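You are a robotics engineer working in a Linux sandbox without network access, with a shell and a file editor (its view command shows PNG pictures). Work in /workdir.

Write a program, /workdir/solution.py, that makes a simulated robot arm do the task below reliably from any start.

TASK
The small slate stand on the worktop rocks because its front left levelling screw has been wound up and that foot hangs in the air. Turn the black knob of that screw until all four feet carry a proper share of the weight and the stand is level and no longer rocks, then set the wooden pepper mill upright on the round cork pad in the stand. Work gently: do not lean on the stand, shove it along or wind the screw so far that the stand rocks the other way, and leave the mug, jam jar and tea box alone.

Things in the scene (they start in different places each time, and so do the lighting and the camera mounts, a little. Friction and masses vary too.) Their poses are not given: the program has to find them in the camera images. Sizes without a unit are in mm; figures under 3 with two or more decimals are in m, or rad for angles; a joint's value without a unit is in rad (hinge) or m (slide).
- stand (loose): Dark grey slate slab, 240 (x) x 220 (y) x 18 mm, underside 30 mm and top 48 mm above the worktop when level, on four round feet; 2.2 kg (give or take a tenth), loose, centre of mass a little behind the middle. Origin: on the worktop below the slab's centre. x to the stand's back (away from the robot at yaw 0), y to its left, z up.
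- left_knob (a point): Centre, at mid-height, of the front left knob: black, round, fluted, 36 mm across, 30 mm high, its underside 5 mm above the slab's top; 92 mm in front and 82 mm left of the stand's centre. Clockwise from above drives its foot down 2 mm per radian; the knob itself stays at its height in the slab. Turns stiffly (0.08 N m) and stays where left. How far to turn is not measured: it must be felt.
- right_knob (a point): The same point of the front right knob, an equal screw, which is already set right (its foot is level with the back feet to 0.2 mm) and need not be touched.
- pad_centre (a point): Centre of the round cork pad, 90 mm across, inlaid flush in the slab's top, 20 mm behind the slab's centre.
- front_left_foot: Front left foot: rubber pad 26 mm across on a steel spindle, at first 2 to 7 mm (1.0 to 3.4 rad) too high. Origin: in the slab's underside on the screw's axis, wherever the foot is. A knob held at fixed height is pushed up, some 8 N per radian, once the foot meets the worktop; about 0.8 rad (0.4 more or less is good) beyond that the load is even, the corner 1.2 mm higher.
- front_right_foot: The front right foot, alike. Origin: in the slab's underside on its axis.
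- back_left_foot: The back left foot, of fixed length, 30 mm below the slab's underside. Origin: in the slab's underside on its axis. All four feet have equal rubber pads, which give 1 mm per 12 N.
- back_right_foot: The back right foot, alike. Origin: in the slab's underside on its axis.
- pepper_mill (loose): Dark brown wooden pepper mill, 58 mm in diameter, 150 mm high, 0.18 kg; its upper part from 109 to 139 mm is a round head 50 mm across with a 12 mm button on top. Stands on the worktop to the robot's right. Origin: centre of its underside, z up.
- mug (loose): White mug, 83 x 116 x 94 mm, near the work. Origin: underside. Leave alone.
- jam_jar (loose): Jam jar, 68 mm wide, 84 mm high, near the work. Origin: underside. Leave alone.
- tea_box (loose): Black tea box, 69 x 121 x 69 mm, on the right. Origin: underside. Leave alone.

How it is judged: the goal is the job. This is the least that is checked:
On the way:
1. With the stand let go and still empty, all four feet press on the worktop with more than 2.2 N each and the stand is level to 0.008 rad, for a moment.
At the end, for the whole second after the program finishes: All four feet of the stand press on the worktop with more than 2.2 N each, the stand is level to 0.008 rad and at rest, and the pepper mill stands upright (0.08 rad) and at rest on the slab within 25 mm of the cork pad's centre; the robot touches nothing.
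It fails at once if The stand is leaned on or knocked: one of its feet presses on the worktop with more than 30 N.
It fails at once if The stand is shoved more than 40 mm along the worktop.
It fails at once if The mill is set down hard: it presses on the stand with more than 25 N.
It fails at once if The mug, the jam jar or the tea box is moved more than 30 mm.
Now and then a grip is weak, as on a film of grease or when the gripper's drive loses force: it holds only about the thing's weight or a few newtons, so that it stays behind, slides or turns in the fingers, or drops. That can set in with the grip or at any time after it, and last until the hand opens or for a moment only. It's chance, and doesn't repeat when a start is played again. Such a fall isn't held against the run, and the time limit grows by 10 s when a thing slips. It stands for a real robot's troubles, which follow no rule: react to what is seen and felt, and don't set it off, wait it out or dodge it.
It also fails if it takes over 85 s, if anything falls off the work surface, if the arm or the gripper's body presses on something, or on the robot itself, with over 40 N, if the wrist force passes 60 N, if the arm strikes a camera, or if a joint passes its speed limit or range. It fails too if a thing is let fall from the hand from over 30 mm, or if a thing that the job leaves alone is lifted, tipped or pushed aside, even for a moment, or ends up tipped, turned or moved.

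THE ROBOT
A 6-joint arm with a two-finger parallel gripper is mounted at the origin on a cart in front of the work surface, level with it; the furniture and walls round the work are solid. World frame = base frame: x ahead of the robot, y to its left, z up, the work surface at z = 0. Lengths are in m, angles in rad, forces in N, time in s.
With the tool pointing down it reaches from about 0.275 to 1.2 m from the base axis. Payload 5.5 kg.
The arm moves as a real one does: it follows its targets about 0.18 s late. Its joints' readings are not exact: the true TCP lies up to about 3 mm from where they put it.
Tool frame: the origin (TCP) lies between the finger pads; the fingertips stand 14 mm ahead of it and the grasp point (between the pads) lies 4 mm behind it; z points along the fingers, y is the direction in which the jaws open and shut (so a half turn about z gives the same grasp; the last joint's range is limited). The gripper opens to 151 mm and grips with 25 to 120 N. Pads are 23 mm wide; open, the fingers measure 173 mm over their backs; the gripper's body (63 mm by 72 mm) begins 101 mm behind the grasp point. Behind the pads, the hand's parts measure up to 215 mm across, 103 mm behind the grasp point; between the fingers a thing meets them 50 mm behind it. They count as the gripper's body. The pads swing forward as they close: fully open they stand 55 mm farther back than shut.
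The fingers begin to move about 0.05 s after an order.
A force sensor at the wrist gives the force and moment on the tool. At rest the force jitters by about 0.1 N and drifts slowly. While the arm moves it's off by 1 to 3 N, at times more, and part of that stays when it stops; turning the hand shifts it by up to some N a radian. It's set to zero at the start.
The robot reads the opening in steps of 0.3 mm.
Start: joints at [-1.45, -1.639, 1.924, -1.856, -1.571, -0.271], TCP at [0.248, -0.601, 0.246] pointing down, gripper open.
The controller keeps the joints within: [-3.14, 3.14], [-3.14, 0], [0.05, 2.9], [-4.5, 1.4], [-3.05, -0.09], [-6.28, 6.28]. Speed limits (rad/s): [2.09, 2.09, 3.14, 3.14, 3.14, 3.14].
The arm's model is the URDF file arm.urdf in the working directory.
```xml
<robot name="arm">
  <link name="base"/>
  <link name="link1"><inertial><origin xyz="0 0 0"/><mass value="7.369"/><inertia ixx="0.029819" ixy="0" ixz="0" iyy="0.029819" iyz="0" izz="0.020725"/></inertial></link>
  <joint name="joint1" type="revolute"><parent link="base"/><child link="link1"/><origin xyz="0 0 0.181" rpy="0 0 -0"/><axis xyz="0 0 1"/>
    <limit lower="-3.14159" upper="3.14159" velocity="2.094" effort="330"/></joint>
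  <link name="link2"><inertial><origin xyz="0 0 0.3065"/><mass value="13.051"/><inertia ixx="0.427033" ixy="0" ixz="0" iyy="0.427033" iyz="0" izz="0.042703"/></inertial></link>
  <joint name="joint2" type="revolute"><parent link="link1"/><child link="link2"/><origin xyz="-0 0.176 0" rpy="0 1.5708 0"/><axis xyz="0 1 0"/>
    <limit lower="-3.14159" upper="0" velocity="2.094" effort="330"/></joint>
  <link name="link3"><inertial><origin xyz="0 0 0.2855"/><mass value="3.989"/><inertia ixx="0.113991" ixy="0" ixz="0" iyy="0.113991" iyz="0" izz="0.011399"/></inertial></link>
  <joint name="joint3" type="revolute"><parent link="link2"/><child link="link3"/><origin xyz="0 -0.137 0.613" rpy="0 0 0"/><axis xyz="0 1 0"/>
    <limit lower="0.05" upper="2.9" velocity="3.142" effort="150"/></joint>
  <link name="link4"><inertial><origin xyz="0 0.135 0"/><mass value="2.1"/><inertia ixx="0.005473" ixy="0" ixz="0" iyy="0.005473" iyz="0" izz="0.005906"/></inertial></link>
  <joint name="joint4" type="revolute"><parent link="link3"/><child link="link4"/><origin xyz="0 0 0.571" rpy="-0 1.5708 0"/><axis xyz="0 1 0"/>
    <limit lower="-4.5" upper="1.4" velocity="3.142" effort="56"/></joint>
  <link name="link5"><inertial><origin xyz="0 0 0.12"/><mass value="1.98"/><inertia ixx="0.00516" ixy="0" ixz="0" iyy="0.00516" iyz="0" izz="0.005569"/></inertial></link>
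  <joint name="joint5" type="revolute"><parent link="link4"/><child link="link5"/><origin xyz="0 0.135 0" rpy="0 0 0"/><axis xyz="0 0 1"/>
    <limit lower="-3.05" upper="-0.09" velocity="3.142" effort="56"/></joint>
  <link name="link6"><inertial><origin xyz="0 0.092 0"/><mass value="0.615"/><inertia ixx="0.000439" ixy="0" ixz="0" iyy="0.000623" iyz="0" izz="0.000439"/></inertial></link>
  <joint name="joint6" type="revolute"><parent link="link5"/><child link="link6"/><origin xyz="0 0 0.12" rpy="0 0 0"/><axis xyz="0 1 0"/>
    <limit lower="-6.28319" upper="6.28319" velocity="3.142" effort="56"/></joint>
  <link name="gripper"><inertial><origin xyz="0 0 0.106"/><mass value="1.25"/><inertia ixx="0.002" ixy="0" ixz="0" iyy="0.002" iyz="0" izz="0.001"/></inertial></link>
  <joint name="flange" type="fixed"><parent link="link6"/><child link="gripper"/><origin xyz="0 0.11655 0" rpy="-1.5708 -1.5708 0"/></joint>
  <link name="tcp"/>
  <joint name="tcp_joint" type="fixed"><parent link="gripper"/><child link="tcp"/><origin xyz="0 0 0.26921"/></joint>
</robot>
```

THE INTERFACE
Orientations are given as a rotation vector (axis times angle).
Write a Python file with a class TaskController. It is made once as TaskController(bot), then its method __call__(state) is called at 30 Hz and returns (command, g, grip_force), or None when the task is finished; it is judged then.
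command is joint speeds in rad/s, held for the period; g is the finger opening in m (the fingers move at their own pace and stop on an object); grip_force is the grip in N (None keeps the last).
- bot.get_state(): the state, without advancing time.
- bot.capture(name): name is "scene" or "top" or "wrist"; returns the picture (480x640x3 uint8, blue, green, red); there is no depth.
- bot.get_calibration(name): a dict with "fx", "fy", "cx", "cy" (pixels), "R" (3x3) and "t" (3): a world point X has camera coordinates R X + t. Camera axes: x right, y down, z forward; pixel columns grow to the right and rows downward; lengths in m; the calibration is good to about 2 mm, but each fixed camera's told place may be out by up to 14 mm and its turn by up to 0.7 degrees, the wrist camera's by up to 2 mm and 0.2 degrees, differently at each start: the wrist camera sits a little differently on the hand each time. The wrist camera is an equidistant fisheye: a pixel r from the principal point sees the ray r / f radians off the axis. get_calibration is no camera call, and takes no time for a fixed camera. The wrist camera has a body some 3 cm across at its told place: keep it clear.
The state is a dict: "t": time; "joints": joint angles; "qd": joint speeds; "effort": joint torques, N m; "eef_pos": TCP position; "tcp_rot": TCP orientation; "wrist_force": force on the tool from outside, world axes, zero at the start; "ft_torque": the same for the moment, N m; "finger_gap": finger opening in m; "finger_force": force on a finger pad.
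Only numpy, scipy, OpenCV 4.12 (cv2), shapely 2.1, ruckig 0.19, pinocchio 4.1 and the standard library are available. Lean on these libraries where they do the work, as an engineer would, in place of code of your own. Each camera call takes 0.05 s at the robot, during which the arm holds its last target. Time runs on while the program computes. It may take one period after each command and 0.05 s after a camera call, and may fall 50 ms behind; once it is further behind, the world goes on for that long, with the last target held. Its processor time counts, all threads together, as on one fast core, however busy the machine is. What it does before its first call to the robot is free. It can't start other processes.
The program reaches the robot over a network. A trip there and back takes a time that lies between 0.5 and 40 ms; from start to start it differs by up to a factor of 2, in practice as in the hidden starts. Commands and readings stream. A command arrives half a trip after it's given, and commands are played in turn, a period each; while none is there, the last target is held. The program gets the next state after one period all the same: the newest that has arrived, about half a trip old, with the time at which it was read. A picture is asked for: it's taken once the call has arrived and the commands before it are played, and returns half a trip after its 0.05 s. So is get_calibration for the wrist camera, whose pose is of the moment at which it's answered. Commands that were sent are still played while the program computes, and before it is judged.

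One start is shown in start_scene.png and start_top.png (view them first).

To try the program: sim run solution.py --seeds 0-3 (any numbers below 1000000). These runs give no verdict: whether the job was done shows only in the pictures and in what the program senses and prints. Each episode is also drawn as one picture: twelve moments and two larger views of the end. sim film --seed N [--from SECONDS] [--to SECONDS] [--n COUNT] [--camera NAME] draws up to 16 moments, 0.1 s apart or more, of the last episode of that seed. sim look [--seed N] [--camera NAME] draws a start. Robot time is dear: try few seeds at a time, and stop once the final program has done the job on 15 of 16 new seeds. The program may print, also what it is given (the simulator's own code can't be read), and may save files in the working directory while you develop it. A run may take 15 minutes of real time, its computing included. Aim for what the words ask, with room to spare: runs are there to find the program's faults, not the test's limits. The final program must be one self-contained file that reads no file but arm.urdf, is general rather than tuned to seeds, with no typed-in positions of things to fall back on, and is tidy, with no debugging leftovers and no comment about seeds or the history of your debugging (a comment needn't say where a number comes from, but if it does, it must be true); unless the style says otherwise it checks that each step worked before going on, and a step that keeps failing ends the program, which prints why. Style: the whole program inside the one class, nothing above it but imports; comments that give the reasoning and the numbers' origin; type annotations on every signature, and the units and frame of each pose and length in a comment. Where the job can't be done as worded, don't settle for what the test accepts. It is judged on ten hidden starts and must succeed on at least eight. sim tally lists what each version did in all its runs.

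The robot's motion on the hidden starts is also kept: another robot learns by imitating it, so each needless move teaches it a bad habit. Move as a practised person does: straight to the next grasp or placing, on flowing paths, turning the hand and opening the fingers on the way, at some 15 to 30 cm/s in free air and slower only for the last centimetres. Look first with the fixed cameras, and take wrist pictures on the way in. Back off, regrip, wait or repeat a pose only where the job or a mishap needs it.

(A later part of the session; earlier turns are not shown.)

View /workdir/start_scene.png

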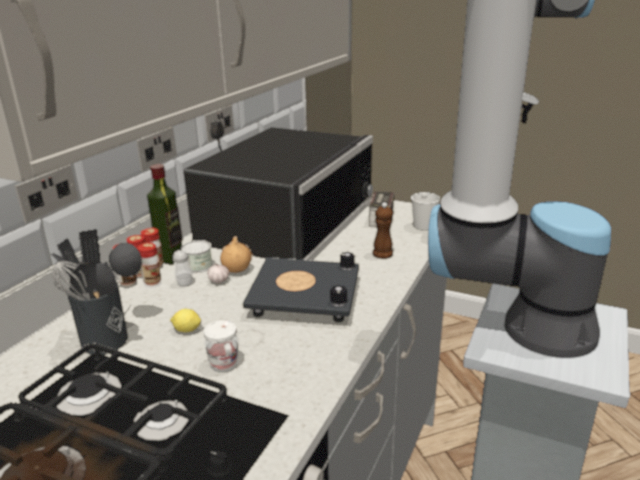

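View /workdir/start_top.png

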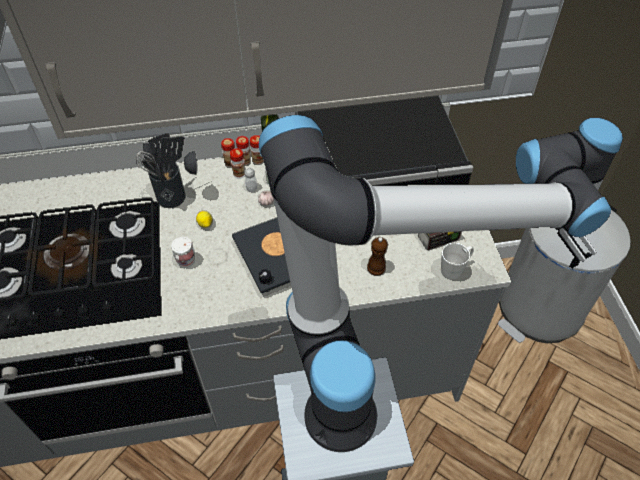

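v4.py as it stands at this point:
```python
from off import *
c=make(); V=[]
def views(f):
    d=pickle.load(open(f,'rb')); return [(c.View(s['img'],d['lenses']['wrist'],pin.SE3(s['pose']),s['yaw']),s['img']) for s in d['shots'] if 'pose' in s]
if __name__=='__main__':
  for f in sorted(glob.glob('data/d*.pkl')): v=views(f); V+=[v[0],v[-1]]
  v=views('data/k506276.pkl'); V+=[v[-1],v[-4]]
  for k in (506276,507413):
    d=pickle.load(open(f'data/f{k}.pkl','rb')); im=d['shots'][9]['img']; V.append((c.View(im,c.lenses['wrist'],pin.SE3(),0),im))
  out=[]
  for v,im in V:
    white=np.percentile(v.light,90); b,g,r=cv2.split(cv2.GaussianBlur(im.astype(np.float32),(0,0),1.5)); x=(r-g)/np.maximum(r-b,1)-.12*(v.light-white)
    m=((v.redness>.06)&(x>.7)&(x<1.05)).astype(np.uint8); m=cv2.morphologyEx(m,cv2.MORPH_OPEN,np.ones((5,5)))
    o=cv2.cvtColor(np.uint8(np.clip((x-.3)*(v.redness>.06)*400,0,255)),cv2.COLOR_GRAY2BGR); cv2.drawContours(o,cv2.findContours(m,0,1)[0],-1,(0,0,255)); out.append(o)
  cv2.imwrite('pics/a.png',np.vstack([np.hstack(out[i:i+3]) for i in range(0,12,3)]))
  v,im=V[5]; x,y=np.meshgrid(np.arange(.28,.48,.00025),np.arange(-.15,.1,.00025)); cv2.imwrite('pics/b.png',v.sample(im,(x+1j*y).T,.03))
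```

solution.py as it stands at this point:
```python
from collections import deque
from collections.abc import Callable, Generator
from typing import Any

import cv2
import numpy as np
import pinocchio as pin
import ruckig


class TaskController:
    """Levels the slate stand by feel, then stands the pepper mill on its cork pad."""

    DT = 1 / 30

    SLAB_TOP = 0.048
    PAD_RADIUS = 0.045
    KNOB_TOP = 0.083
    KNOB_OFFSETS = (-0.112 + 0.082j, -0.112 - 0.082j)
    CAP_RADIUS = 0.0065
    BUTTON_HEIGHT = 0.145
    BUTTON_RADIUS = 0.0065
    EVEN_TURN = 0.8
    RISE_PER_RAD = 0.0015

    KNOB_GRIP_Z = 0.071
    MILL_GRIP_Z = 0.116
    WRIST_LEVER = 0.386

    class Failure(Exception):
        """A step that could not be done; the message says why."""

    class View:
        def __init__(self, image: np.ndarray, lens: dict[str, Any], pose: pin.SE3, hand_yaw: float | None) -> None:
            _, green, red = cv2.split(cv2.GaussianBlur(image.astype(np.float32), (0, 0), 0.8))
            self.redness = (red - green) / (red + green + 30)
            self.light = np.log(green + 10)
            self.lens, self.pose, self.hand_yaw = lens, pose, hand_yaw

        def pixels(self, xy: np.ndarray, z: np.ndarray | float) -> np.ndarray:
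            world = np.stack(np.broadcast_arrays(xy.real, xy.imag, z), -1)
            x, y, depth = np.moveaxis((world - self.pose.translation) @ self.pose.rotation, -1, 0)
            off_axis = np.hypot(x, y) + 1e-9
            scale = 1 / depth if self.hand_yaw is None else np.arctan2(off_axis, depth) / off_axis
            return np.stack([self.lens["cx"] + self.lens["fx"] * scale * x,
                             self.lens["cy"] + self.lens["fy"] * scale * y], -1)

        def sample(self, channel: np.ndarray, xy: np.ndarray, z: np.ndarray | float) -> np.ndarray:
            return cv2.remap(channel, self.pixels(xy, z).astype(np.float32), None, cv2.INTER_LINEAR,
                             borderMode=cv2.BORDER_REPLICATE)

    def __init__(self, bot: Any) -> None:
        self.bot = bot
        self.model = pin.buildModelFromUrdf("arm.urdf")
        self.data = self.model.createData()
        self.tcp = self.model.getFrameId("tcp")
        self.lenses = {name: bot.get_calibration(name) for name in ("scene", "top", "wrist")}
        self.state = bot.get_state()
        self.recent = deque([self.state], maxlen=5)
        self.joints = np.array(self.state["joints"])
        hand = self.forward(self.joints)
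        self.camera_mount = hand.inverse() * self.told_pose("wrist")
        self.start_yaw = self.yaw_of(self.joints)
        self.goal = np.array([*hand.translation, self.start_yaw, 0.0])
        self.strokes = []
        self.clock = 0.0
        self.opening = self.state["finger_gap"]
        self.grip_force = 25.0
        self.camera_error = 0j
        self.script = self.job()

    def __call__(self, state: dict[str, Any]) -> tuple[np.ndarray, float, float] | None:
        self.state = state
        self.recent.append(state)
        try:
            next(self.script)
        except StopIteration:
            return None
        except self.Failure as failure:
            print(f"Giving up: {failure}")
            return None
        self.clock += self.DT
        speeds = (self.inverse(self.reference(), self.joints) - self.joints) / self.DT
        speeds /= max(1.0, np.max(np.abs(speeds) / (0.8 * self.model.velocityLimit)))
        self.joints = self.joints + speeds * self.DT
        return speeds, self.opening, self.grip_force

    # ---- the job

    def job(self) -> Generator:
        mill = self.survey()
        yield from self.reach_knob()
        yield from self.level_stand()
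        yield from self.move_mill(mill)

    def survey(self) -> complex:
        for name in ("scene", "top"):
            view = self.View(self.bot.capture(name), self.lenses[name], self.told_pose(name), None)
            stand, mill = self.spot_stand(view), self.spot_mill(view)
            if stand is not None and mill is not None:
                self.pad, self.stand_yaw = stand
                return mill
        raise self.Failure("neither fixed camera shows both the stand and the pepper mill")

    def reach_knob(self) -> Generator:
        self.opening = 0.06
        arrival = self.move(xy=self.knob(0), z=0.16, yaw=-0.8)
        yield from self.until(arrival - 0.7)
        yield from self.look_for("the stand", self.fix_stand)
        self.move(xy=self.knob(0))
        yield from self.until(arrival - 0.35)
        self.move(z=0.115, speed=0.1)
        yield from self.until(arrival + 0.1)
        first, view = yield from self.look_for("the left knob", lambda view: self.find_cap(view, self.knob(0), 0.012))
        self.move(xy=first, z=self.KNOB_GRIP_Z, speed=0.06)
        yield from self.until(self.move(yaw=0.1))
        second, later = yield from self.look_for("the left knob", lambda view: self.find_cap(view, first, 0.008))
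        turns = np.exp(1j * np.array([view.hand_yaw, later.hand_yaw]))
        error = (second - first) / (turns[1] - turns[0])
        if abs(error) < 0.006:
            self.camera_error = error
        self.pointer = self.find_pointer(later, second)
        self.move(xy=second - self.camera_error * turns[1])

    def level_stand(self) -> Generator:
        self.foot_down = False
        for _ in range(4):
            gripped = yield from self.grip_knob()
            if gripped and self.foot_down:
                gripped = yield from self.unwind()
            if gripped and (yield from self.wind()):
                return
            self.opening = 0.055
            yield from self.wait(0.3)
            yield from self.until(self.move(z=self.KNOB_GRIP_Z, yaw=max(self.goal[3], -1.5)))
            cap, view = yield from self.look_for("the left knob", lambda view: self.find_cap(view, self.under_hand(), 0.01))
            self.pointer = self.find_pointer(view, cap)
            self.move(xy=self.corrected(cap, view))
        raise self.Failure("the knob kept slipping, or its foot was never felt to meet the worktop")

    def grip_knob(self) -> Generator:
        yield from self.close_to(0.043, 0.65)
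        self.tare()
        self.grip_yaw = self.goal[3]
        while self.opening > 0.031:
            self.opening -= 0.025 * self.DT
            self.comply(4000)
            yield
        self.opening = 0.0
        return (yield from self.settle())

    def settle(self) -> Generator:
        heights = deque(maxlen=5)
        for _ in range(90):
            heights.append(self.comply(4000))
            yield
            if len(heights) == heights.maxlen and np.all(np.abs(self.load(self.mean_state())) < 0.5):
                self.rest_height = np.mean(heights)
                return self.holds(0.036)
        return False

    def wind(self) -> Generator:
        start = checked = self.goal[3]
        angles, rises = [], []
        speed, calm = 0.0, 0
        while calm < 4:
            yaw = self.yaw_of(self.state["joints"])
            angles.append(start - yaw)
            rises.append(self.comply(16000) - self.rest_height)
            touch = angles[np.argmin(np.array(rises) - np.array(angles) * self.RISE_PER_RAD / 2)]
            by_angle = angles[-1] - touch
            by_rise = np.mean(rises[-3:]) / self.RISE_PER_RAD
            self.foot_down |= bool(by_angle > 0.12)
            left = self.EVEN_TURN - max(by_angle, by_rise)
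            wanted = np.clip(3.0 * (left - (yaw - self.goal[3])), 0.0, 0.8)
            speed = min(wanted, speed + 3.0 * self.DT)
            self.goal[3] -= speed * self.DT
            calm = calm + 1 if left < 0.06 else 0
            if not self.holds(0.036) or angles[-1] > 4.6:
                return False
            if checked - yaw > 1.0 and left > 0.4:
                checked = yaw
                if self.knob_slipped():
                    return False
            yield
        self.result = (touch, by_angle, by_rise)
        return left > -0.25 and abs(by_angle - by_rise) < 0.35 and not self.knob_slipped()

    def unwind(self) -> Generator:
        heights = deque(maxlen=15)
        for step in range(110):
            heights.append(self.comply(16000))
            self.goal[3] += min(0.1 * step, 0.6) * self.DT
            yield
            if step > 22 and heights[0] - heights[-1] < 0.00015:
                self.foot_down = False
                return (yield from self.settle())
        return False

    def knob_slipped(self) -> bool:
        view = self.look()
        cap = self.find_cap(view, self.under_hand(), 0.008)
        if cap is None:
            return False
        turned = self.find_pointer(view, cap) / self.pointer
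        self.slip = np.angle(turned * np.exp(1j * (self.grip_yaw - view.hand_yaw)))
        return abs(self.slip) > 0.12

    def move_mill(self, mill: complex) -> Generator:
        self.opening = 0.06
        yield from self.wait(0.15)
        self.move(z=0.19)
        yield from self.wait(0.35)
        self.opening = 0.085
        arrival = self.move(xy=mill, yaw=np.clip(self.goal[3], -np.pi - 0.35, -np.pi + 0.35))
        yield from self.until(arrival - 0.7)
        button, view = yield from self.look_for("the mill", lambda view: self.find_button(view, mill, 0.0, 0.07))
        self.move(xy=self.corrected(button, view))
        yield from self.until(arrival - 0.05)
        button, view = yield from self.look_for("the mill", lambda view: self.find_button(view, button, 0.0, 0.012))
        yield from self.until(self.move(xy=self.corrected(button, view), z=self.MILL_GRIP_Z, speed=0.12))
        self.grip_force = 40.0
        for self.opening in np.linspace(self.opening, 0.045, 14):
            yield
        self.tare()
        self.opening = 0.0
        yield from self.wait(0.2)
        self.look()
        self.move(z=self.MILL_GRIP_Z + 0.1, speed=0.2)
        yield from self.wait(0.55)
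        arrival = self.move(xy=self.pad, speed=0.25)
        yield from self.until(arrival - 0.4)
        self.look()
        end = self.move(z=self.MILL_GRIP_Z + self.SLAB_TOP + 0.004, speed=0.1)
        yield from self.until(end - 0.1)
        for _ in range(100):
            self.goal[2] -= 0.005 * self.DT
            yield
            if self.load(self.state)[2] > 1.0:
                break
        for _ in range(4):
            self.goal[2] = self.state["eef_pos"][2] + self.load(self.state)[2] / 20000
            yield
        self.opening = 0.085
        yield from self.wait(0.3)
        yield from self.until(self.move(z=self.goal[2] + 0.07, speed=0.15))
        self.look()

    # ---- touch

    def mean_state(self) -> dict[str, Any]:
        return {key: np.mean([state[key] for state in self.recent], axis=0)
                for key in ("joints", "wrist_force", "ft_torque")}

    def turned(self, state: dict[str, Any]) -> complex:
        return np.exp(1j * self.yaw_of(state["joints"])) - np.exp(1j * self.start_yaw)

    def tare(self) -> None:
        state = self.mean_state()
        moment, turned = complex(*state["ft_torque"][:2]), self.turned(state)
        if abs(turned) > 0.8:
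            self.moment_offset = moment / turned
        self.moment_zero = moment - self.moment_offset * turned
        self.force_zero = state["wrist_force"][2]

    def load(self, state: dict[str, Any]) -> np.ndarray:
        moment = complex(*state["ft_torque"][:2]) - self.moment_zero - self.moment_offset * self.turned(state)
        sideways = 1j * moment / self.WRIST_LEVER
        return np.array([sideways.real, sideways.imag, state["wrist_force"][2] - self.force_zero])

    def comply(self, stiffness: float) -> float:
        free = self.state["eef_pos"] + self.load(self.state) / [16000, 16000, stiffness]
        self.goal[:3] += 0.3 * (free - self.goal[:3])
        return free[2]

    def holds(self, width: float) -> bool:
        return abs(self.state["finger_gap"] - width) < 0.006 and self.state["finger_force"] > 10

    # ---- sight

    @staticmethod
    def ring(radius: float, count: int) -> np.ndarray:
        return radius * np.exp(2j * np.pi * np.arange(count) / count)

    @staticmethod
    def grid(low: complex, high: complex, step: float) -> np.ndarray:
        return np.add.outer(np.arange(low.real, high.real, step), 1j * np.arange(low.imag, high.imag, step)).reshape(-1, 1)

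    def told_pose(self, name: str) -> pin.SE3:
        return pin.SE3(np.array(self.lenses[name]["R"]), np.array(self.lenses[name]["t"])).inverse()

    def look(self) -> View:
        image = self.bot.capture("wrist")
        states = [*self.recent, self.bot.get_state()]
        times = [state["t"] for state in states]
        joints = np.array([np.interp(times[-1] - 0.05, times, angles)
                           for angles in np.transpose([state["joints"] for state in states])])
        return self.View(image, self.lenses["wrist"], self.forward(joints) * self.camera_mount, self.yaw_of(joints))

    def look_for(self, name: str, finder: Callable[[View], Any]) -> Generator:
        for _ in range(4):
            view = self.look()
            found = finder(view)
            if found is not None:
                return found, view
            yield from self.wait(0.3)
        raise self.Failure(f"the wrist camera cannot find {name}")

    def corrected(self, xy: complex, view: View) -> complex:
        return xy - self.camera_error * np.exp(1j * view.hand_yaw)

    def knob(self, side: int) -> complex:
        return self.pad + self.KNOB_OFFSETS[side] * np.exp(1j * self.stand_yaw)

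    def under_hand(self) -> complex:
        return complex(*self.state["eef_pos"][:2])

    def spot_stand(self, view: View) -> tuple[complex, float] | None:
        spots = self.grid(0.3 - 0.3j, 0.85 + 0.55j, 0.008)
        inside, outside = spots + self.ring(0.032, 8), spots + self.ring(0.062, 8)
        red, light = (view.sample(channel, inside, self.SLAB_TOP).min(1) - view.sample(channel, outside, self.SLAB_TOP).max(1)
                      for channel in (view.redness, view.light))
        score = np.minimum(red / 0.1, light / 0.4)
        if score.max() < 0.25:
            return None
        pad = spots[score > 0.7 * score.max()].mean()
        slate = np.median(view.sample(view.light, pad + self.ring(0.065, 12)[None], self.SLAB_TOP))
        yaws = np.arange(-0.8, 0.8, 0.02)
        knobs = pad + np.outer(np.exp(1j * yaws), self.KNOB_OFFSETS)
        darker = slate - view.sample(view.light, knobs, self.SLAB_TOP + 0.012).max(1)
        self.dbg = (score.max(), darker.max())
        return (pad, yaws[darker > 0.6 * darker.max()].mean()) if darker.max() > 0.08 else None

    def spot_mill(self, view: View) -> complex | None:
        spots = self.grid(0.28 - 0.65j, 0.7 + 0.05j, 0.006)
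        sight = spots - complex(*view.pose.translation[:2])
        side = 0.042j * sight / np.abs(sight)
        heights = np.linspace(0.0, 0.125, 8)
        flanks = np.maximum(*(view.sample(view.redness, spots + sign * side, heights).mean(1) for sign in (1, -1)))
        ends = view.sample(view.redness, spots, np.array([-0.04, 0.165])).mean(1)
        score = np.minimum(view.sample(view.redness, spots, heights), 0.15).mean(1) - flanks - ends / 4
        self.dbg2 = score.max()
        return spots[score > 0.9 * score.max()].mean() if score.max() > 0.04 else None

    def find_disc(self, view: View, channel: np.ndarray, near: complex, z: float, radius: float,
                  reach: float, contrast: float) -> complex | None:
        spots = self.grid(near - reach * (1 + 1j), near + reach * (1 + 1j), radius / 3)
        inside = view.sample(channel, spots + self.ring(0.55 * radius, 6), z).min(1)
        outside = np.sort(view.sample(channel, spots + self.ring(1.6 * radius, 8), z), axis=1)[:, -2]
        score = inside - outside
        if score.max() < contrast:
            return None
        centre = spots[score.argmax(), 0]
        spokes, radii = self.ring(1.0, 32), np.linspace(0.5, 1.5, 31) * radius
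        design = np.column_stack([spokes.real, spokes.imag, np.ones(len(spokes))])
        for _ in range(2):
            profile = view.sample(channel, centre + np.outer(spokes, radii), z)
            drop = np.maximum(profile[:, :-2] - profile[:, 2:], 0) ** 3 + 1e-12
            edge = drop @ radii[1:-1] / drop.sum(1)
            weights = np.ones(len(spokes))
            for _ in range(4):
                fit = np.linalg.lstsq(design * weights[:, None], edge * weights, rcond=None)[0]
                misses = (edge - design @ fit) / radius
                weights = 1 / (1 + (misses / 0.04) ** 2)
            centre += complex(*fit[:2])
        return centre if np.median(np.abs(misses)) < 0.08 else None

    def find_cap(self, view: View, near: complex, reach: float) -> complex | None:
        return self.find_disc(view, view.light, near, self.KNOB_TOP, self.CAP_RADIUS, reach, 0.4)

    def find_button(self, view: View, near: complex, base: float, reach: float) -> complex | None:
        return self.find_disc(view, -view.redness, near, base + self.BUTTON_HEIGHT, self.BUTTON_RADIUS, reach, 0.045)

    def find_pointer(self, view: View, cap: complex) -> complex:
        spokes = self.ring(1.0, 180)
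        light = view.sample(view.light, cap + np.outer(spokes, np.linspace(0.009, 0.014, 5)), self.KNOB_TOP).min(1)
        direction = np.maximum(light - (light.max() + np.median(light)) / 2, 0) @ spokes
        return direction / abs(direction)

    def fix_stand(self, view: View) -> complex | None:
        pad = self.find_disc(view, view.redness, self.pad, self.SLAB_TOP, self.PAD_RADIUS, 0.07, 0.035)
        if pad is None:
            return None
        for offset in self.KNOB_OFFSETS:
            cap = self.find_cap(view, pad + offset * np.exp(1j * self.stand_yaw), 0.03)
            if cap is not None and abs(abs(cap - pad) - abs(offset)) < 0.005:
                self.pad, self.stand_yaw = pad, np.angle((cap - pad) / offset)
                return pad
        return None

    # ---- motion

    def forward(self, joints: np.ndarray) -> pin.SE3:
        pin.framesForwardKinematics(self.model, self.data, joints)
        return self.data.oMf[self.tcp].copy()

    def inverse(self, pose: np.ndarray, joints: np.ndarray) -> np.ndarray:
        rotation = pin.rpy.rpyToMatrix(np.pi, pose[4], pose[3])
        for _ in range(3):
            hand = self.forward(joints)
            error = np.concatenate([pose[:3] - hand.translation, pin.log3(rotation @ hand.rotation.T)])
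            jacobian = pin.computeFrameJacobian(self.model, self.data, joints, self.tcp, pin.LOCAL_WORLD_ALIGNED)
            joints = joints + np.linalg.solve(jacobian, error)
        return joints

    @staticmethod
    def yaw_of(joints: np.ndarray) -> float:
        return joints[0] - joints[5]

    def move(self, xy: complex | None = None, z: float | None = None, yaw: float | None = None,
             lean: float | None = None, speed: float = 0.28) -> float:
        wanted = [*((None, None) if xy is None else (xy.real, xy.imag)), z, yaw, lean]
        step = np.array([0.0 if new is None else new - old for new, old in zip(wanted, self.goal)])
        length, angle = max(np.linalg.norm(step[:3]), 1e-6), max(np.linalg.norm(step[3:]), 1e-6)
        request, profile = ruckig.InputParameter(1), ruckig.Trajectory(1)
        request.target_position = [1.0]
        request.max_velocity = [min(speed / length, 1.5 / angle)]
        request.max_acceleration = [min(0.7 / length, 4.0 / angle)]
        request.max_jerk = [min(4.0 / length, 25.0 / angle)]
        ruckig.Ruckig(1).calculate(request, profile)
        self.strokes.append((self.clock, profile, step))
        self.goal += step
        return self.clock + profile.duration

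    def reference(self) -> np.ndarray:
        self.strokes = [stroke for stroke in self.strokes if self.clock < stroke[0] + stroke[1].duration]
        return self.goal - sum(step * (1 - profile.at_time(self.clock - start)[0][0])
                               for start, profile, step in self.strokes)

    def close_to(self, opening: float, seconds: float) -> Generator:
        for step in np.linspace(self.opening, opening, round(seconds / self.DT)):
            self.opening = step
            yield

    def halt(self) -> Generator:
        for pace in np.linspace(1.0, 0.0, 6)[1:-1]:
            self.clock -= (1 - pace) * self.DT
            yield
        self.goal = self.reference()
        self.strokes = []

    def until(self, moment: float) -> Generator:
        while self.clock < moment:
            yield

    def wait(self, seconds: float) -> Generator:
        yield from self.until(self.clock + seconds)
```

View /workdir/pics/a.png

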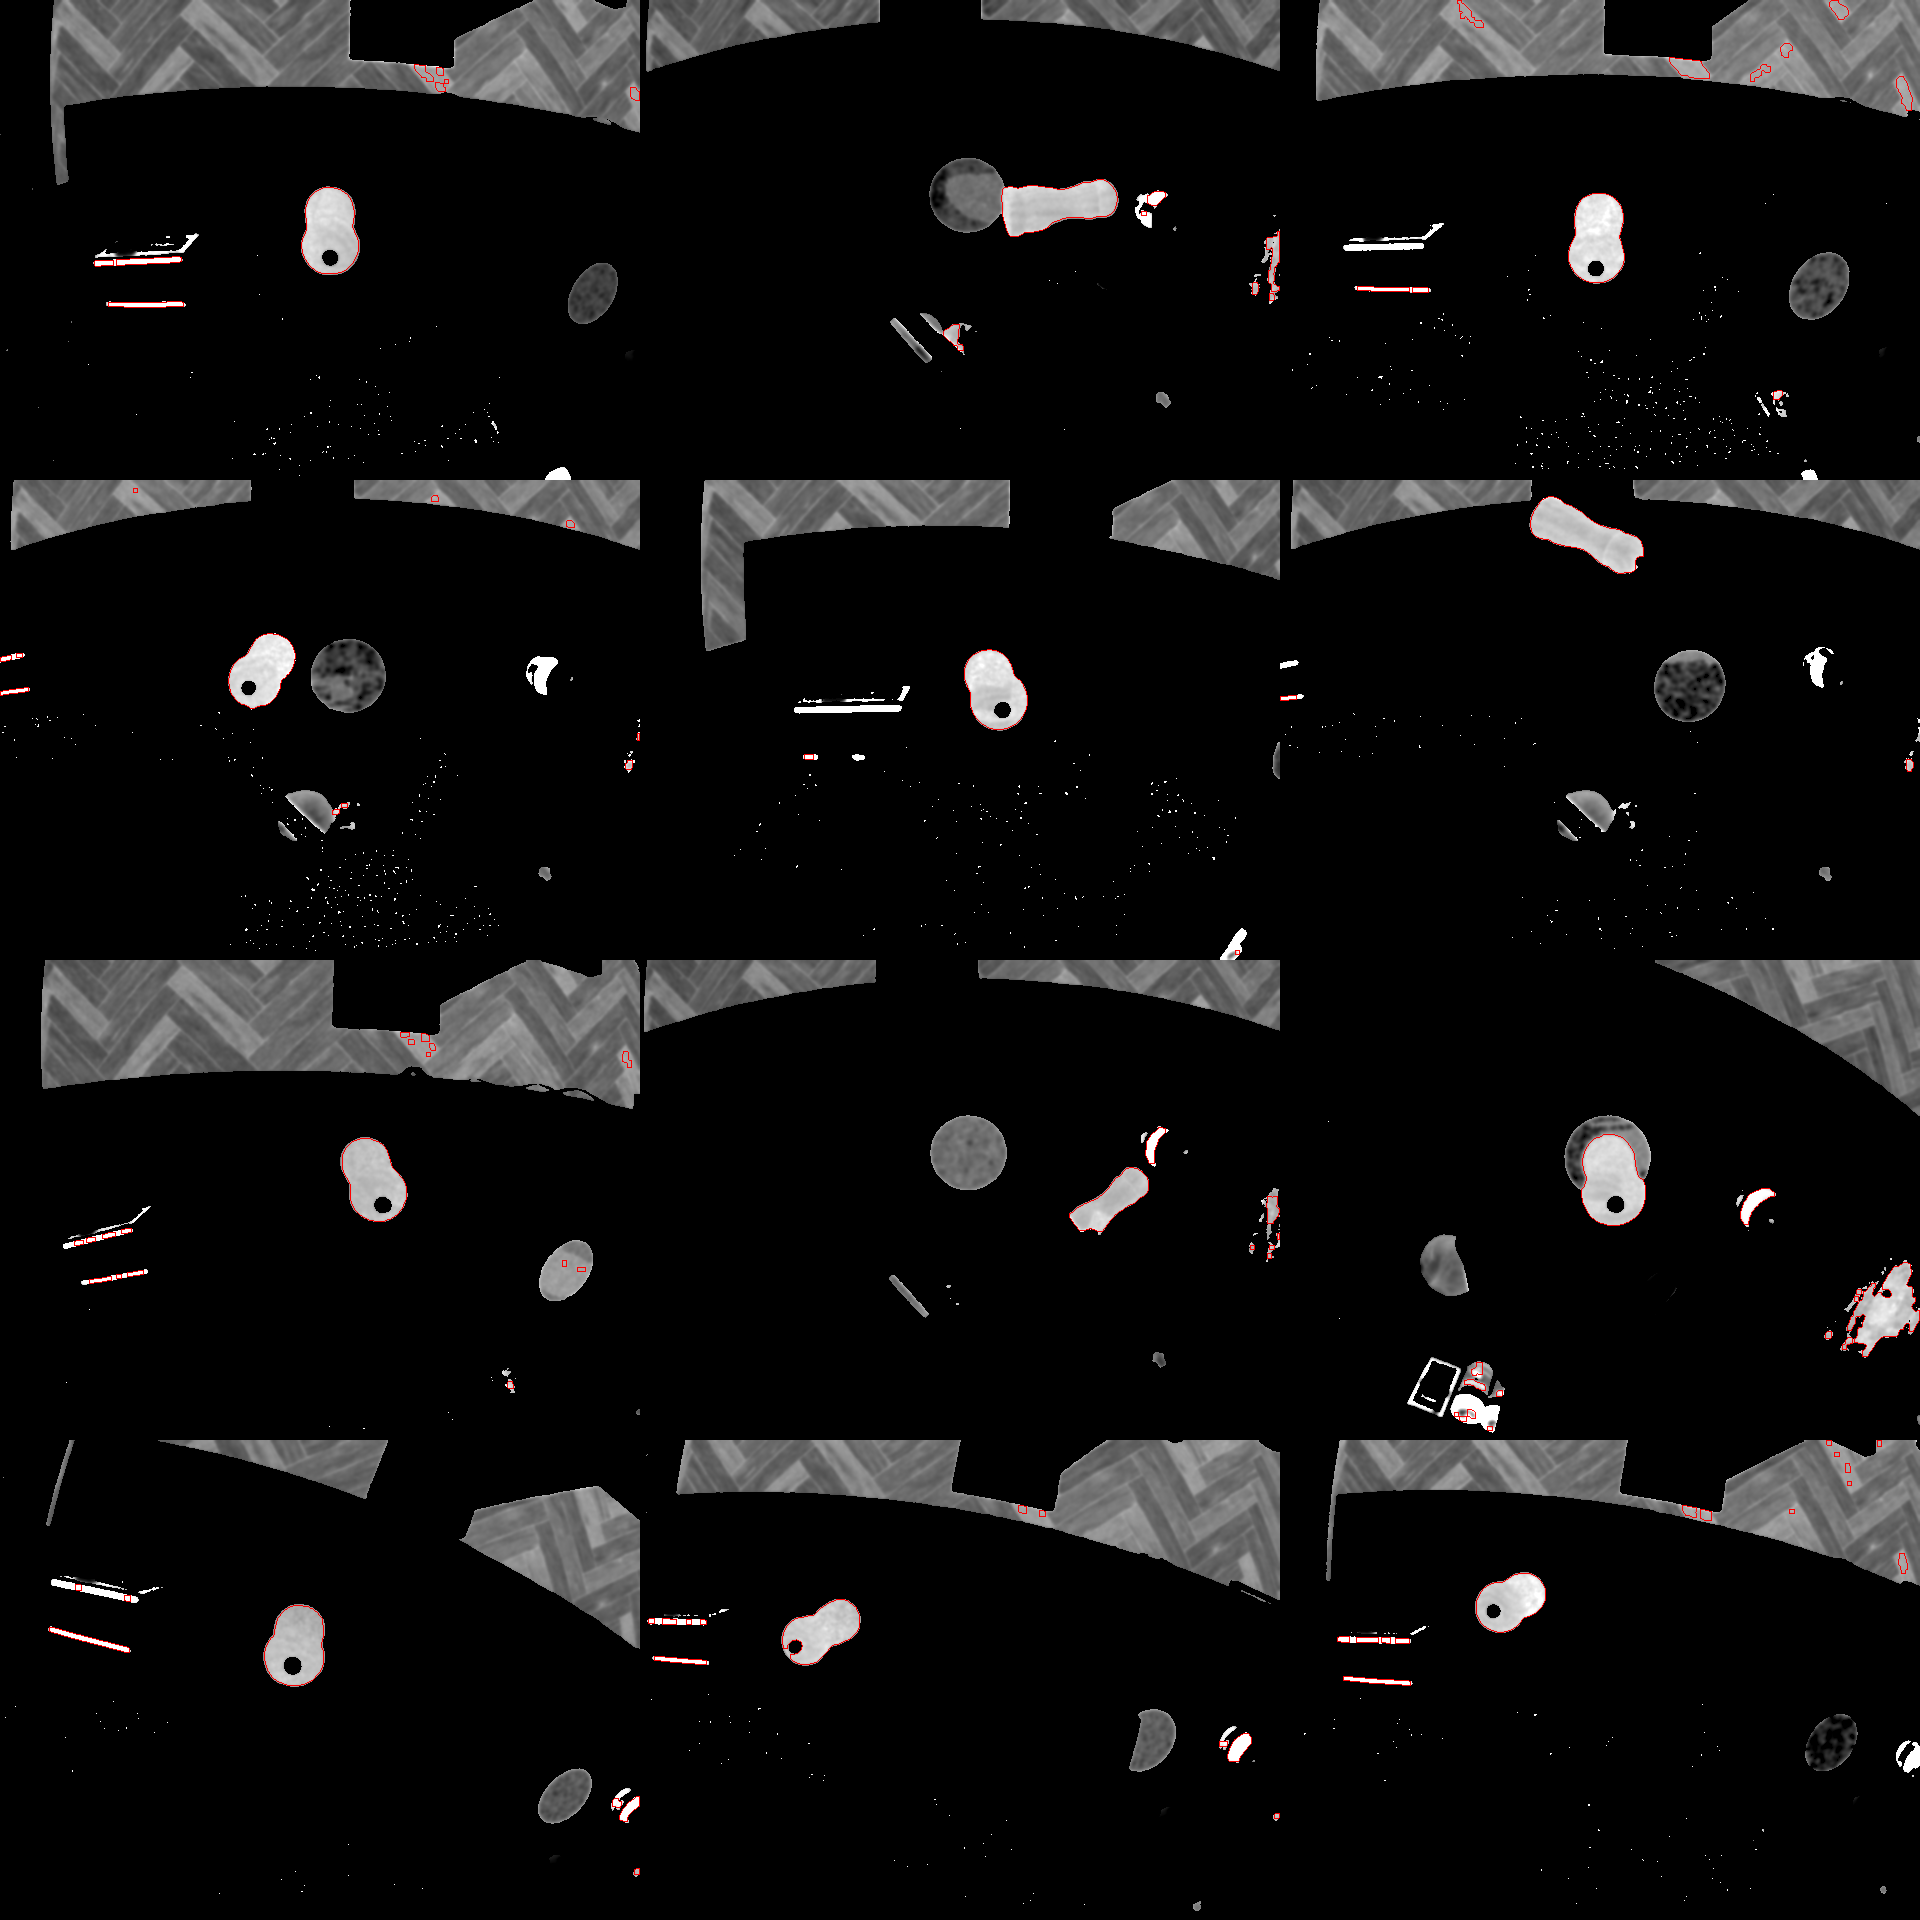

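```bash
cd /workdir; python - <<'E'
t=open('solution.py').read()
a=t.index("    def move_mill"); b=t.index("    # ---- touch")
t=t[:a]+'''    def move_mill(self, mill: complex) -> Generator:
        self.opening = 0.085
        yield from self.wait(0.1)
        self.move(z=0.19)
        yield from self.wait(0.35)
        base, axis = np.array([mill.real, mill.imag, 0.0]), self.UP
        for _ in range(4):
            try:
                if axis[2] > 0.9:
                    yield from self.carry_upright(complex(*base[:2]), base[2])
                else:
                    yield from self.carry_fallen(base, axis)
            except self.Mishap as mishap:
                print(f"Mishap: {mishap}")
                self.opening = 0.085
                yield from self.halt()
                yield from self.wait(0.4)
            base, axis = yield from self.find_mill()
            if axis[2] > 0.9 and base[2] > 0 and abs(complex(*base[:2]) - self.pad) < 0.016:
                return
        raise self.Failure("the pepper mill could not be stood on the pad in four tries")

    def carry_upright(self, mill: complex, floor: float) -> Generator:
        arrival = self.move(xy=mill, yaw=np.clip(self.goal[3], -np.pi - 0.35, -np.pi + 0.35))
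        yield from self.until(arrival - 0.7)
        button, view = yield from self.look_for("the mill", lambda view: self.find_button(view, mill, floor, 0.07))
        self.move(xy=self.corrected(button, view))
        yield from self.until(arrival - 0.15)
        button, view = yield from self.look_for("the mill", lambda view: self.find_button(view, button, floor, 0.012))
        self.mill_spot = self.corrected(button, view)
        yield from self.reach(self.move(xy=self.mill_spot, z=floor + self.MILL_GRIP_Z, speed=0.12))
        yield from self.grip_mill(30.0)
        gripped = self.button_in_hand(self.look())
        self.move(z=self.MILL_GRIP_Z + self.KNOB_TOP + 0.03, speed=0.2)
        yield from self.hold(self.clock + 0.45)
        arrival = self.move(xy=self.pad, speed=0.25)
        yield from self.hold(arrival - 0.45)
        sag = self.sag(gripped, self.button_in_hand(self.look()))
        yield from self.hold(self.move(z=self.SLAB_TOP + self.MILL_GRIP_Z + 0.003 + 1.2 * sag, speed=0.1) - 0.1)
        yield from self.set_down(0.01 + sag)
        yield from self.until(self.move(z=self.goal[2] + 0.07, speed=0.15))

    def carry_fallen(self, base: np.ndarray, axis: np.ndarray) -> Generator:
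        pose, along, slant = self.plan_grip(base, axis)
        self.opening = 0.075
        above = pose[:3] + 0.07 * pin.rpy.rpyToMatrix(0.0, pose[4], pose[3])[:, 2]
        yield from self.until(self.move(xy=complex(*above[:2]), yaw=pose[3], lean=pose[4]) - 0.3)
        yield from self.until(self.move(z=above[2], speed=0.2) - 0.3)
        yield from self.reach(self.move(xy=complex(*pose[:2]), z=pose[2], speed=0.05))
        yield from self.grip_mill(60.0)
        yield from self.hold(self.move(xy=complex(*above[:2]), z=0.25, speed=0.2) - 0.3)
        heading = np.exp(1j * self.SIDE_YAW)
        yaw = self.goal[3] + np.angle(heading * np.exp(-1j * self.goal[3]))
        yield from self.hold(self.move(xy=self.pad - 0.08 * heading, yaw=yaw, lean=0.0, speed=0.2) - 0.2)
        yield from self.hold(self.move(xy=self.pad, z=self.KNOB_TOP + along + 0.05, lean=-slant, pace=0.8) - 0.2)
        yield from self.hold(self.move(z=self.SLAB_TOP + along + 0.012, speed=0.08) + 0.4)
        self.force_zero = self.mean_state()["wrist_force"][2] + self.MILL_WEIGHT
        yield from self.set_down(0.03)
        yield from self.until(self.move(xy=self.pad - 0.07 * heading, z=self.goal[2] + 0.03, speed=0.12))

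    def plan_grip(self, base: np.ndarray, axis: np.ndarray) -> tuple[np.ndarray, float, float]:
        stand = [self.pad + corner * np.exp(1j * self.stand_yaw) for corner in self.SLAB_CORNERS]
        knobs = [shapely.Point(knob.real, knob.imag).buffer(0.018) for knob in (self.knob(0), self.knob(1))]
        blocks = [(shapely.box(*area), low, high) for area, low, high in self.FURNITURE]
        blocks += [(shapely.Polygon([(corner.real, corner.imag) for corner in stand]), 0.0, self.SLAB_TOP),
                   (shapely.union_all(knobs), 0.0, self.KNOB_TOP)]
        balls = np.array([*self.HAND_BALLS, *((x, -y, z, r) for x, y, z, r in self.HAND_BALLS),
                          (*self.camera_mount.translation, 0.025)])
        yaw = self.SIDE_YAW + np.angle(complex(*axis[:2]) * np.exp(-1j * self.SIDE_YAW))
        for along, slant in ((0.07, 1.3), (0.095, 1.3), (0.095, 1.55), (0.12, 1.3), (0.12, 1.55)):
            pose = np.array([*(base + along * axis), yaw, np.arccos(axis[2]) - slant])
            centres = pose[:3] + balls[:, :3] @ pin.rpy.rpyToMatrix(np.pi, pose[4], pose[3]).T
            if all(np.all(np.hypot(area.distance(shapely.points(centres[:, :2])),
                                   centres[:, 2] - np.clip(centres[:, 2], low, high)) > balls[:, 3])
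                   for area, low, high in blocks):
                return pose, along, slant
        raise self.Failure("the fallen pepper mill lies where the fingers have no room")

    def grip_mill(self, force: float) -> Generator:
        self.grip_force = force
        yield from self.close_to(0.06, 0.3)
        self.tare()
        yield from self.close_to(0.03, 0.35)
        self.opening = 0.0
        yield from self.wait(0.1)
        if not (0.03 < self.state["finger_gap"] < 0.06 and self.state["finger_force"] > 10):
            raise self.Mishap("the fingers have no firm hold on the mill")

    def reach(self, moment: float) -> Generator:
        while self.clock < moment:
            if self.state["finger_force"] > 3:
                raise self.Mishap("a finger met something on the way down")
            yield

    def hold(self, moment: float) -> Generator:
        while self.clock < moment:
            if max(self.recent[-1]["finger_force"], self.recent[-2]["finger_force"]) < 0.1 or self.state["finger_gap"] < 0.004:
                raise self.Mishap("the mill slipped out of the fingers")
            yield

    def button_in_hand(self, view: View) -> tuple[complex, float] | None:
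        tcp = (view.pose * self.camera_mount.inverse()).translation
        floor = tcp[2] - self.MILL_GRIP_Z
        button = self.find_button(view, complex(*tcp[:2]), floor, 0.022)
        if button is None:
            return None
        return abs(button - complex(*view.pose.translation[:2])), view.pose.translation[2] - floor - self.BUTTON_HEIGHT

    @staticmethod
    def sag(before: tuple[float, float] | None, after: tuple[float, float] | None) -> float:
        if before is None or after is None:
            return 0.025
        return float(np.clip(before[1] * (before[0] / after[0] - 1), 0.0, 0.035))

    def set_down(self, depth: float) -> Generator:
        lowest = self.goal[2] - depth
        self.mill_spot = self.pad
        while self.load(self.state)[2] < 1.0:
            if self.goal[2] < lowest:
                raise self.Failure("the mill was never felt to meet the pad")
            self.goal[2] -= 0.005 * self.DT
            yield from self.hold(self.clock + self.DT / 2)
        self.goal, self.strokes = self.reference(), []
        for _ in range(3):
            self.goal[2] = self.state["eef_pos"][2] + self.load(self.state)[2] / 20000
            yield
        self.opening = 0.085
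        yield from self.wait(0.2)

    def find_mill(self) -> Generator:
        base = self.find_standing(self.look(), self.mill_spot)
        if base is not None:
            return base, self.UP
        yield from self.until(self.move(z=0.28, speed=0.2) - 0.3)
        near = self.under_hand()
        yield from self.until(self.move(xy=0.55 + 1j * near.imag, yaw=-np.pi, lean=0.0, pace=1.0))
        for _ in range(3):
            outline, view = yield from self.look_for("the dropped mill", lambda view: self.mill_outline(view, near))
            near = view.on_plane(outline, 0.05).mean()
            sights = []
            for side in (-0.05, 0.05):
                yield from self.until(self.move(xy=np.clip(near.real + 0.06, 0.42, 0.6) + 1j * (near.imag + side)))
                sights.append((yield from self.look_for("the dropped mill", lambda view: self.mill_outline(view, near))))
            found = self.fit_any_pose(sights)
            if found is not None:
                return found
        raise self.Failure("the dropped pepper mill cannot be made out, or does not come to rest")

'''+t[b:]
a=t.index("    # ---- motion")
t=t[:a]+'''    def floor_at(self, xy: complex) -> float:
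        local = (xy - self.pad) * np.exp(-1j * self.stand_yaw) + 0.02
        return self.SLAB_TOP if abs(local.real) < 0.12 and abs(local.imag) < 0.11 else 0.0

    def mill_outline(self, view: View, near: complex) -> np.ndarray | None:
        blue, green, red = cv2.split(cv2.GaussianBlur(view.image.astype(np.float32), (0, 0), 1.5))
        brown = (red - green) / np.maximum(red - blue, 1) + 0.12 * (np.percentile(view.light, 90) - view.light)
        mask = ((view.redness > 0.06) & (brown > 0.7) & (brown < 1.1)).astype(np.uint8)
        mask = cv2.morphologyEx(mask, cv2.MORPH_OPEN, cv2.getStructuringElement(cv2.MORPH_ELLIPSE, (7, 7)))
        mask = cv2.morphologyEx(mask, cv2.MORPH_CLOSE, cv2.getStructuringElement(cv2.MORPH_ELLIPSE, (9, 9)))
        outlines = [contour[::4, 0].astype(float) for contour in cv2.findContours(mask, cv2.RETR_EXTERNAL, cv2.CHAIN_APPROX_NONE)[0]
                    if cv2.contourArea(contour) > 1000]
        return min(outlines, key=lambda outline: abs(view.on_plane(outline, 0.05).mean() - near), default=None)

    def misfit(self, base: np.ndarray, axis: np.ndarray, sights: list[tuple[np.ndarray, View]]) -> np.ndarray:
        frame = pin.Quaternion.FromTwoVectors(self.UP, axis).matrix()
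        heights, radii = np.transpose(self.MILL_PROFILE)
        rings = np.outer(radii, self.ring(1.0, 20))
        points = base + np.stack(np.broadcast_arrays(rings.real, rings.imag, heights[:, None]), -1) @ frame.T
        misses = []
        for outline, view in sights:
            pixels = view.pixels(points[..., 0] + 1j * points[..., 1], points[..., 2])
            shape = shapely.union_all(shapely.convex_hull(shapely.linestrings(np.hstack([pixels[:-1], pixels[1:]]))))
            seen = shapely.points(outline)
            misses.append(shape.boundary.distance(seen) * np.where(shape.contains(seen), -1, 1))
        return np.concatenate(misses)

    def find_standing(self, view: View, near: complex) -> np.ndarray | None:
        outline = self.mill_outline(view, near)
        if outline is None:
            return None
        floor = self.floor_at(near)
        fit = least_squares(lambda xy: self.misfit(np.array([*xy, floor]), self.UP, [(outline, view)]),
                            [near.real, near.imag], loss="soft_l1", x_scale=0.01, diff_step=1e-3, max_nfev=15)
        self.dbg = (fit.x, np.percentile(np.abs(fit.fun), 75))
        good = np.percentile(np.abs(fit.fun), 75) < 2.5 and self.floor_at(complex(*fit.x)) == floor
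        return np.array([*fit.x, floor]) if good else None

    def fit_any_pose(self, sights: list[tuple[np.ndarray, View]]) -> tuple[np.ndarray, np.ndarray] | None:
        levels = np.arange(0.02, 0.14, 0.005)
        middles = np.array([[view.on_plane(outline, z).mean() for outline, view in sights] for z in levels])
        level = np.argmin(np.abs(middles[:, 0] - middles[:, 1]))
        middle = np.array([middles[level].mean().real, middles[level].mean().imag, levels[level]])
        flat = sights[1][1].on_plane(sights[1][0], levels[level])
        heading = np.angle(np.mean((flat - flat.mean()) ** 2)) / 2
        lying = np.array([np.cos(heading), np.sin(heading), 0.0])

        def pose(values: np.ndarray) -> tuple[np.ndarray, np.ndarray]:
            axis = values[3:] / np.linalg.norm(values[3:])
            return values[:3] - 0.07 * axis, axis

        fits = [least_squares(lambda values: self.misfit(*pose(values), sights), [*middle, *(0.07 * axis)],
                              loss="soft_l1", x_scale=0.01, max_nfev=25) for axis in (lying, -lying, self.UP)]
        best = min(fits, key=lambda fit: fit.cost)
        self.dbg = ([f.cost for f in fits], np.percentile(np.abs(best.fun), 75), pose(best.x))
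        if np.percentile(np.abs(best.fun), 75) > 2.0:
            return None
        base, axis = pose(best.x)
        xy = self.corrected(complex(*base[:2]), sights[1][1])
        return np.array([xy.real, xy.imag, self.floor_at(xy) if axis[2] > 0.9 else base[2]]), axis

'''+t[a:]
t=t.replace("import ruckig\n","import ruckig\nimport shapely\nfrom scipy.optimize import least_squares\n")
t=t.replace('''    class Failure(''','''    UP = np.array([0.0, 0.0, 1.0])
    SIDE_YAW = -0.5
    MILL_WEIGHT = 1.8
    SLAB_CORNERS = (0.10 + 0.11j, -0.14 + 0.11j, -0.14 - 0.11j, 0.10 - 0.11j)
    MILL_PROFILE = ((0.0, 0.029), (0.012, 0.029), (0.018, 0.026), (0.035, 0.025), (0.07, 0.019), (0.103, 0.024),
                    (0.122, 0.025), (0.133, 0.02), (0.14, 0.01))
    FURNITURE = (((0.59, -0.55, 0.95, -0.03), 0.0, 0.24), ((0.66, -0.6, 1.0, 0.65), 0.45, 1.2))
    HAND_BALLS = ((0, 0.044, 0, 0.012), (0, 0.047, -0.03, 0.014), (0, 0.058, -0.065, 0.025), (0, 0.055, -0.1, 0.03),
                  (0, 0, -0.15, 0.048), (0, 0, -0.22, 0.048), (0, 0, -0.3, 0.05), (0, 0, -0.39, 0.06))

    class Mishap(Exception):
        """The mill was missed or lost; it can be looked for and taken again."""

    class Failure(''')
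t=t.replace("self.lens, self.pose, self.hand_yaw = lens, pose, hand_yaw","self.image, self.lens, self.pose, self.hand_yaw = image, lens, pose, hand_yaw")
t=t.replace('''        def sample(self''','''        def on_plane(self, pixels: np.ndarray, z: float) -> np.ndarray:
            angles = (pixels - [self.lens["cx"], self.lens["cy"]]) / [self.lens["fx"], self.lens["fy"]]
            off_axis = np.linalg.norm(angles, axis=1, keepdims=True)
            rays = np.hstack([angles * np.sinc(off_axis / np.pi), np.cos(off_axis)]) @ self.pose.rotation.T
            points = self.pose.translation + rays * (z - self.pose.translation[2]) / rays[:, 2:]
            return points[:, 0] + 1j * points[:, 1]

        def sample(self''')
t=t.replace("speed: float = 0.28)","speed: float = 0.28, pace: float = 1.5)").replace("1.5 / angle","pace / angle")
open('solution.py','w').write(t)
E
cat > v5.py <<'E'
from v4 import *
np.set_printoptions(precision=3,suppress=True,linewidth=200)
for f in sorted(glob.glob('data/d*.pkl'))+['data/k506276.pkl']:
    d=pickle.load(open(f,'rb')); c.pad=d['pad']; c.stand_yaw=d['stand_yaw']; vs=views(f); print(f,c.pad,len(vs))
    for v,im in (vs[0],vs[-1]):
        near=complex(*(v.pose*c.camera_mount.inverse()).translation[:2]); t=time.time(); c.dbg=None
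        print('  standing',c.find_standing(v,near),c.dbg,round(time.time()-t,2))
    o=c.mill_outline(v,near); t=time.time(); r=c.fit_any_pose([(o,v),(o,v)]); print('  any',c.dbg,round(time.time()-t,2))
    if r is not None and r[1][2]<.9:
        try: print('  plan',c.plan_grip(*r))
        except Exception as e: print(e)
print([c.button_in_hand(v) for v,_ in vs[-3:-1]], c.sag(*[c.button_in_hand(v) for v,_ in vs[-3:-1]]))
# arm configuration along the side placement
for pad in (.54+.09j,.59+.2j,.54+.2j,.59+.09j):
  for al,sl in ((.07,1.3),(.095,1.55)):
    q=c.joints.copy(); h=np.exp(-.5j); P=[c.goal,[(pad-.08*h).real,(pad-.08*h).imag,.25,-.5,0],[pad.real,pad.imag,.133+al,-.5,-sl],[pad.real,pad.imag,.048+al,-.5,-sl],[(pad-.07*h).real,(pad-.07*h).imag,.078+al,-.5,-sl],[(pad-.07*h).real,(pad-.07*h).imag,.28,-.5,-sl],[.55,.15,.28,-np.pi,0]]; Q=[]
    for a,b in zip(P,P[1:]):
        for u in np.linspace(0,1,40): q=c.inverse(np.array(a)*(1-u)+np.array(b)*u,q); Q.append(q)
    Q=np.array(Q)[40:]; print(pad,sl,Q.min(0),Q.max(0),Q[119])
E
python v5.py
```

```text
data/d458288.pkl (0.5564893441119256+0.11455324493234928j) 5
  standing [ 0.469 -0.253  0.   ] (array([ 0.469, -0.253]), np.float64(2.2111602786649485)) 0.02
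  standing None (array([0.545, 0.198]), np.float64(21.75217439693816)) 0.03
  any ([np.float64(255.8773203705711), np.float64(69.0607806680039), np.float64(117.60533283170619)], np.float64(1.6043901839651231), (array([0.57 , 0.159, 0.075]), array([-0.121,  0.982, -0.142]))) 0.28
  plan (array([0.562, 0.228, 0.065, 1.693, 0.414]), 0.07, 1.3)
data/d469345.pkl (0.5558813059012822+0.09398222892188376j) 5
  standing [ 0.489 -0.183  0.   ] (array([ 0.489, -0.183]), np.float64(1.7580018881917132)) 0.03
  standing [0.534 0.002 0.048] (array([0.534, 0.002]), np.float64(1.0005703351290083)) 0.02
  any ([np.float64(193.41324875613958), np.float64(246.09481730976822), np.float64(10.936499079407884)], np.float64(0.5542423962381108), (array([0.534, 0.001, 0.037]), array([ 0.03 , -0.014,  0.999]))) 0.24
data/d479425.pkl (0.5800000000000003+0.16000000000000042j) 5
  standing None (array([ 0.49 , -0.297]), np.float64(2.5516872572742604)) 0.02
  standing None (array([0.402, 0.044]), np.float64(20.56840857442468)) 0.02
  any ([np.float64(39.47575142293745), np.float64(73.8704592472877), np.float64(73.8704592472878)], np.float64(0.8070377206298844), (array([ 0.352, -0.012,  0.002]), array([0.468, 0.845, 0.259]))) 0.26
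  plan (array([0.385, 0.048, 0.02 , 1.065, 0.009]), 0.07, 1.3)
data/d481838.pkl (0.552309648607892+0.12180365702009402j) 5
  standing [ 0.428 -0.164  0.   ] (array([ 0.428, -0.164]), np.float64(2.4086525937292835)) 0.02
  standing None (array([0.572, 0.257]), np.float64(15.880077192205018)) 0.02
  any ([np.float64(65.58457897443913), np.float64(61.96697336876839), np.float64(62.287930886844684)], np.float64(1.0021634164158315), (array([ 0.69 ,  0.298, -0.032]), array([-0.656,  0.755, -0.014]))) 0.27
  plan (array([ 0.645,  0.35 , -0.033,  2.286,  0.284]), 0.07, 1.3)
data/k506276.pkl (0.5655333171175708+0.1820651901335016j) 11
  standing None (array([0.58, 0.57]), np.float64(13.447555549085287)) 0.02
  standing [0.567 0.182 0.048] (array([0.567, 0.182]), np.float64(1.0799361714708398)) 0.01
  any ([np.float64(285.1943352902164), np.float64(425.952756444528), np.float64(15.76895914749385)], np.float64(0.5911412649507999), (array([0.569, 0.182, 0.042]), array([0.   , 0.009, 1.   ]))) 0.27
[(np.float64(0.08901282362311004), np.float64(0.18024781383603786)), (np.float64(0.08877834206829081), np.float64(0.18031608135088736))] 0.00047607092739497737
(0.54+0.09j) 1.3 [-0.099 -2.072  1.808 -4.526 -2.697  0.305] [ 0.609 -0.919  2.756 -1.452 -1.571  3.098] [ 0.563 -1.051  2.752 -4.324 -2.571  0.448]
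(0.54+0.09j) 1.55 [-0.099 -2.089  1.768 -5.005 -2.92   0.026] [ 0.669 -0.692  2.727 -1.373 -1.571  3.098] [ 0.605 -0.779  2.618 -4.934 -2.675  0.041]
(0.59+0.2j) 1.3 [-0.044 -1.849  1.745 -4.145 -2.749  0.459] [ 0.73  -0.974  2.548 -1.422 -1.571  3.098] [ 0.725 -1.093  2.547 -3.909 -2.706  0.639]
(0.59+0.2j) 1.55 [-0.044 -1.86   1.7   -4.712 -2.971  0.041] [ 0.771 -0.756  2.522 -1.331 -1.571  3.098] [ 0.756 -0.827  2.394 -4.641 -2.826  0.064]
(0.54+0.2j) 1.3 [-0.044 -1.933  1.774 -4.133 -2.782  0.532] [ 0.809 -0.987  2.607 -1.42  -1.571  3.098] [ 0.809 -1.138  2.607 -3.79  -2.767  0.784]
(0.54+0.2j) 1.55 [-0.044 -1.944  1.73  -4.757 -3.006  0.05 ] [ 0.846 -0.751  2.58  -1.328 -1.571  3.098] [ 0.842 -0.827  2.434 -4.657 -2.912  0.089]
(0.59+0.09j) 1.3 [-0.089 -1.964  1.781 -4.456 -2.67   0.275] [ 0.55  -0.941  2.695 -1.454 -1.571  3.098] [ 0.481 -1.053  2.69  -4.317 -2.499  0.38 ]
(0.59+0.09j) 1.55 [-0.089 -1.981  1.739 -4.919 -2.89   0.023] [ 0.609 -0.722  2.661 -1.375 -1.571  3.098] [ 0.518 -0.8    2.572 -4.874 -2.588  0.034]
```

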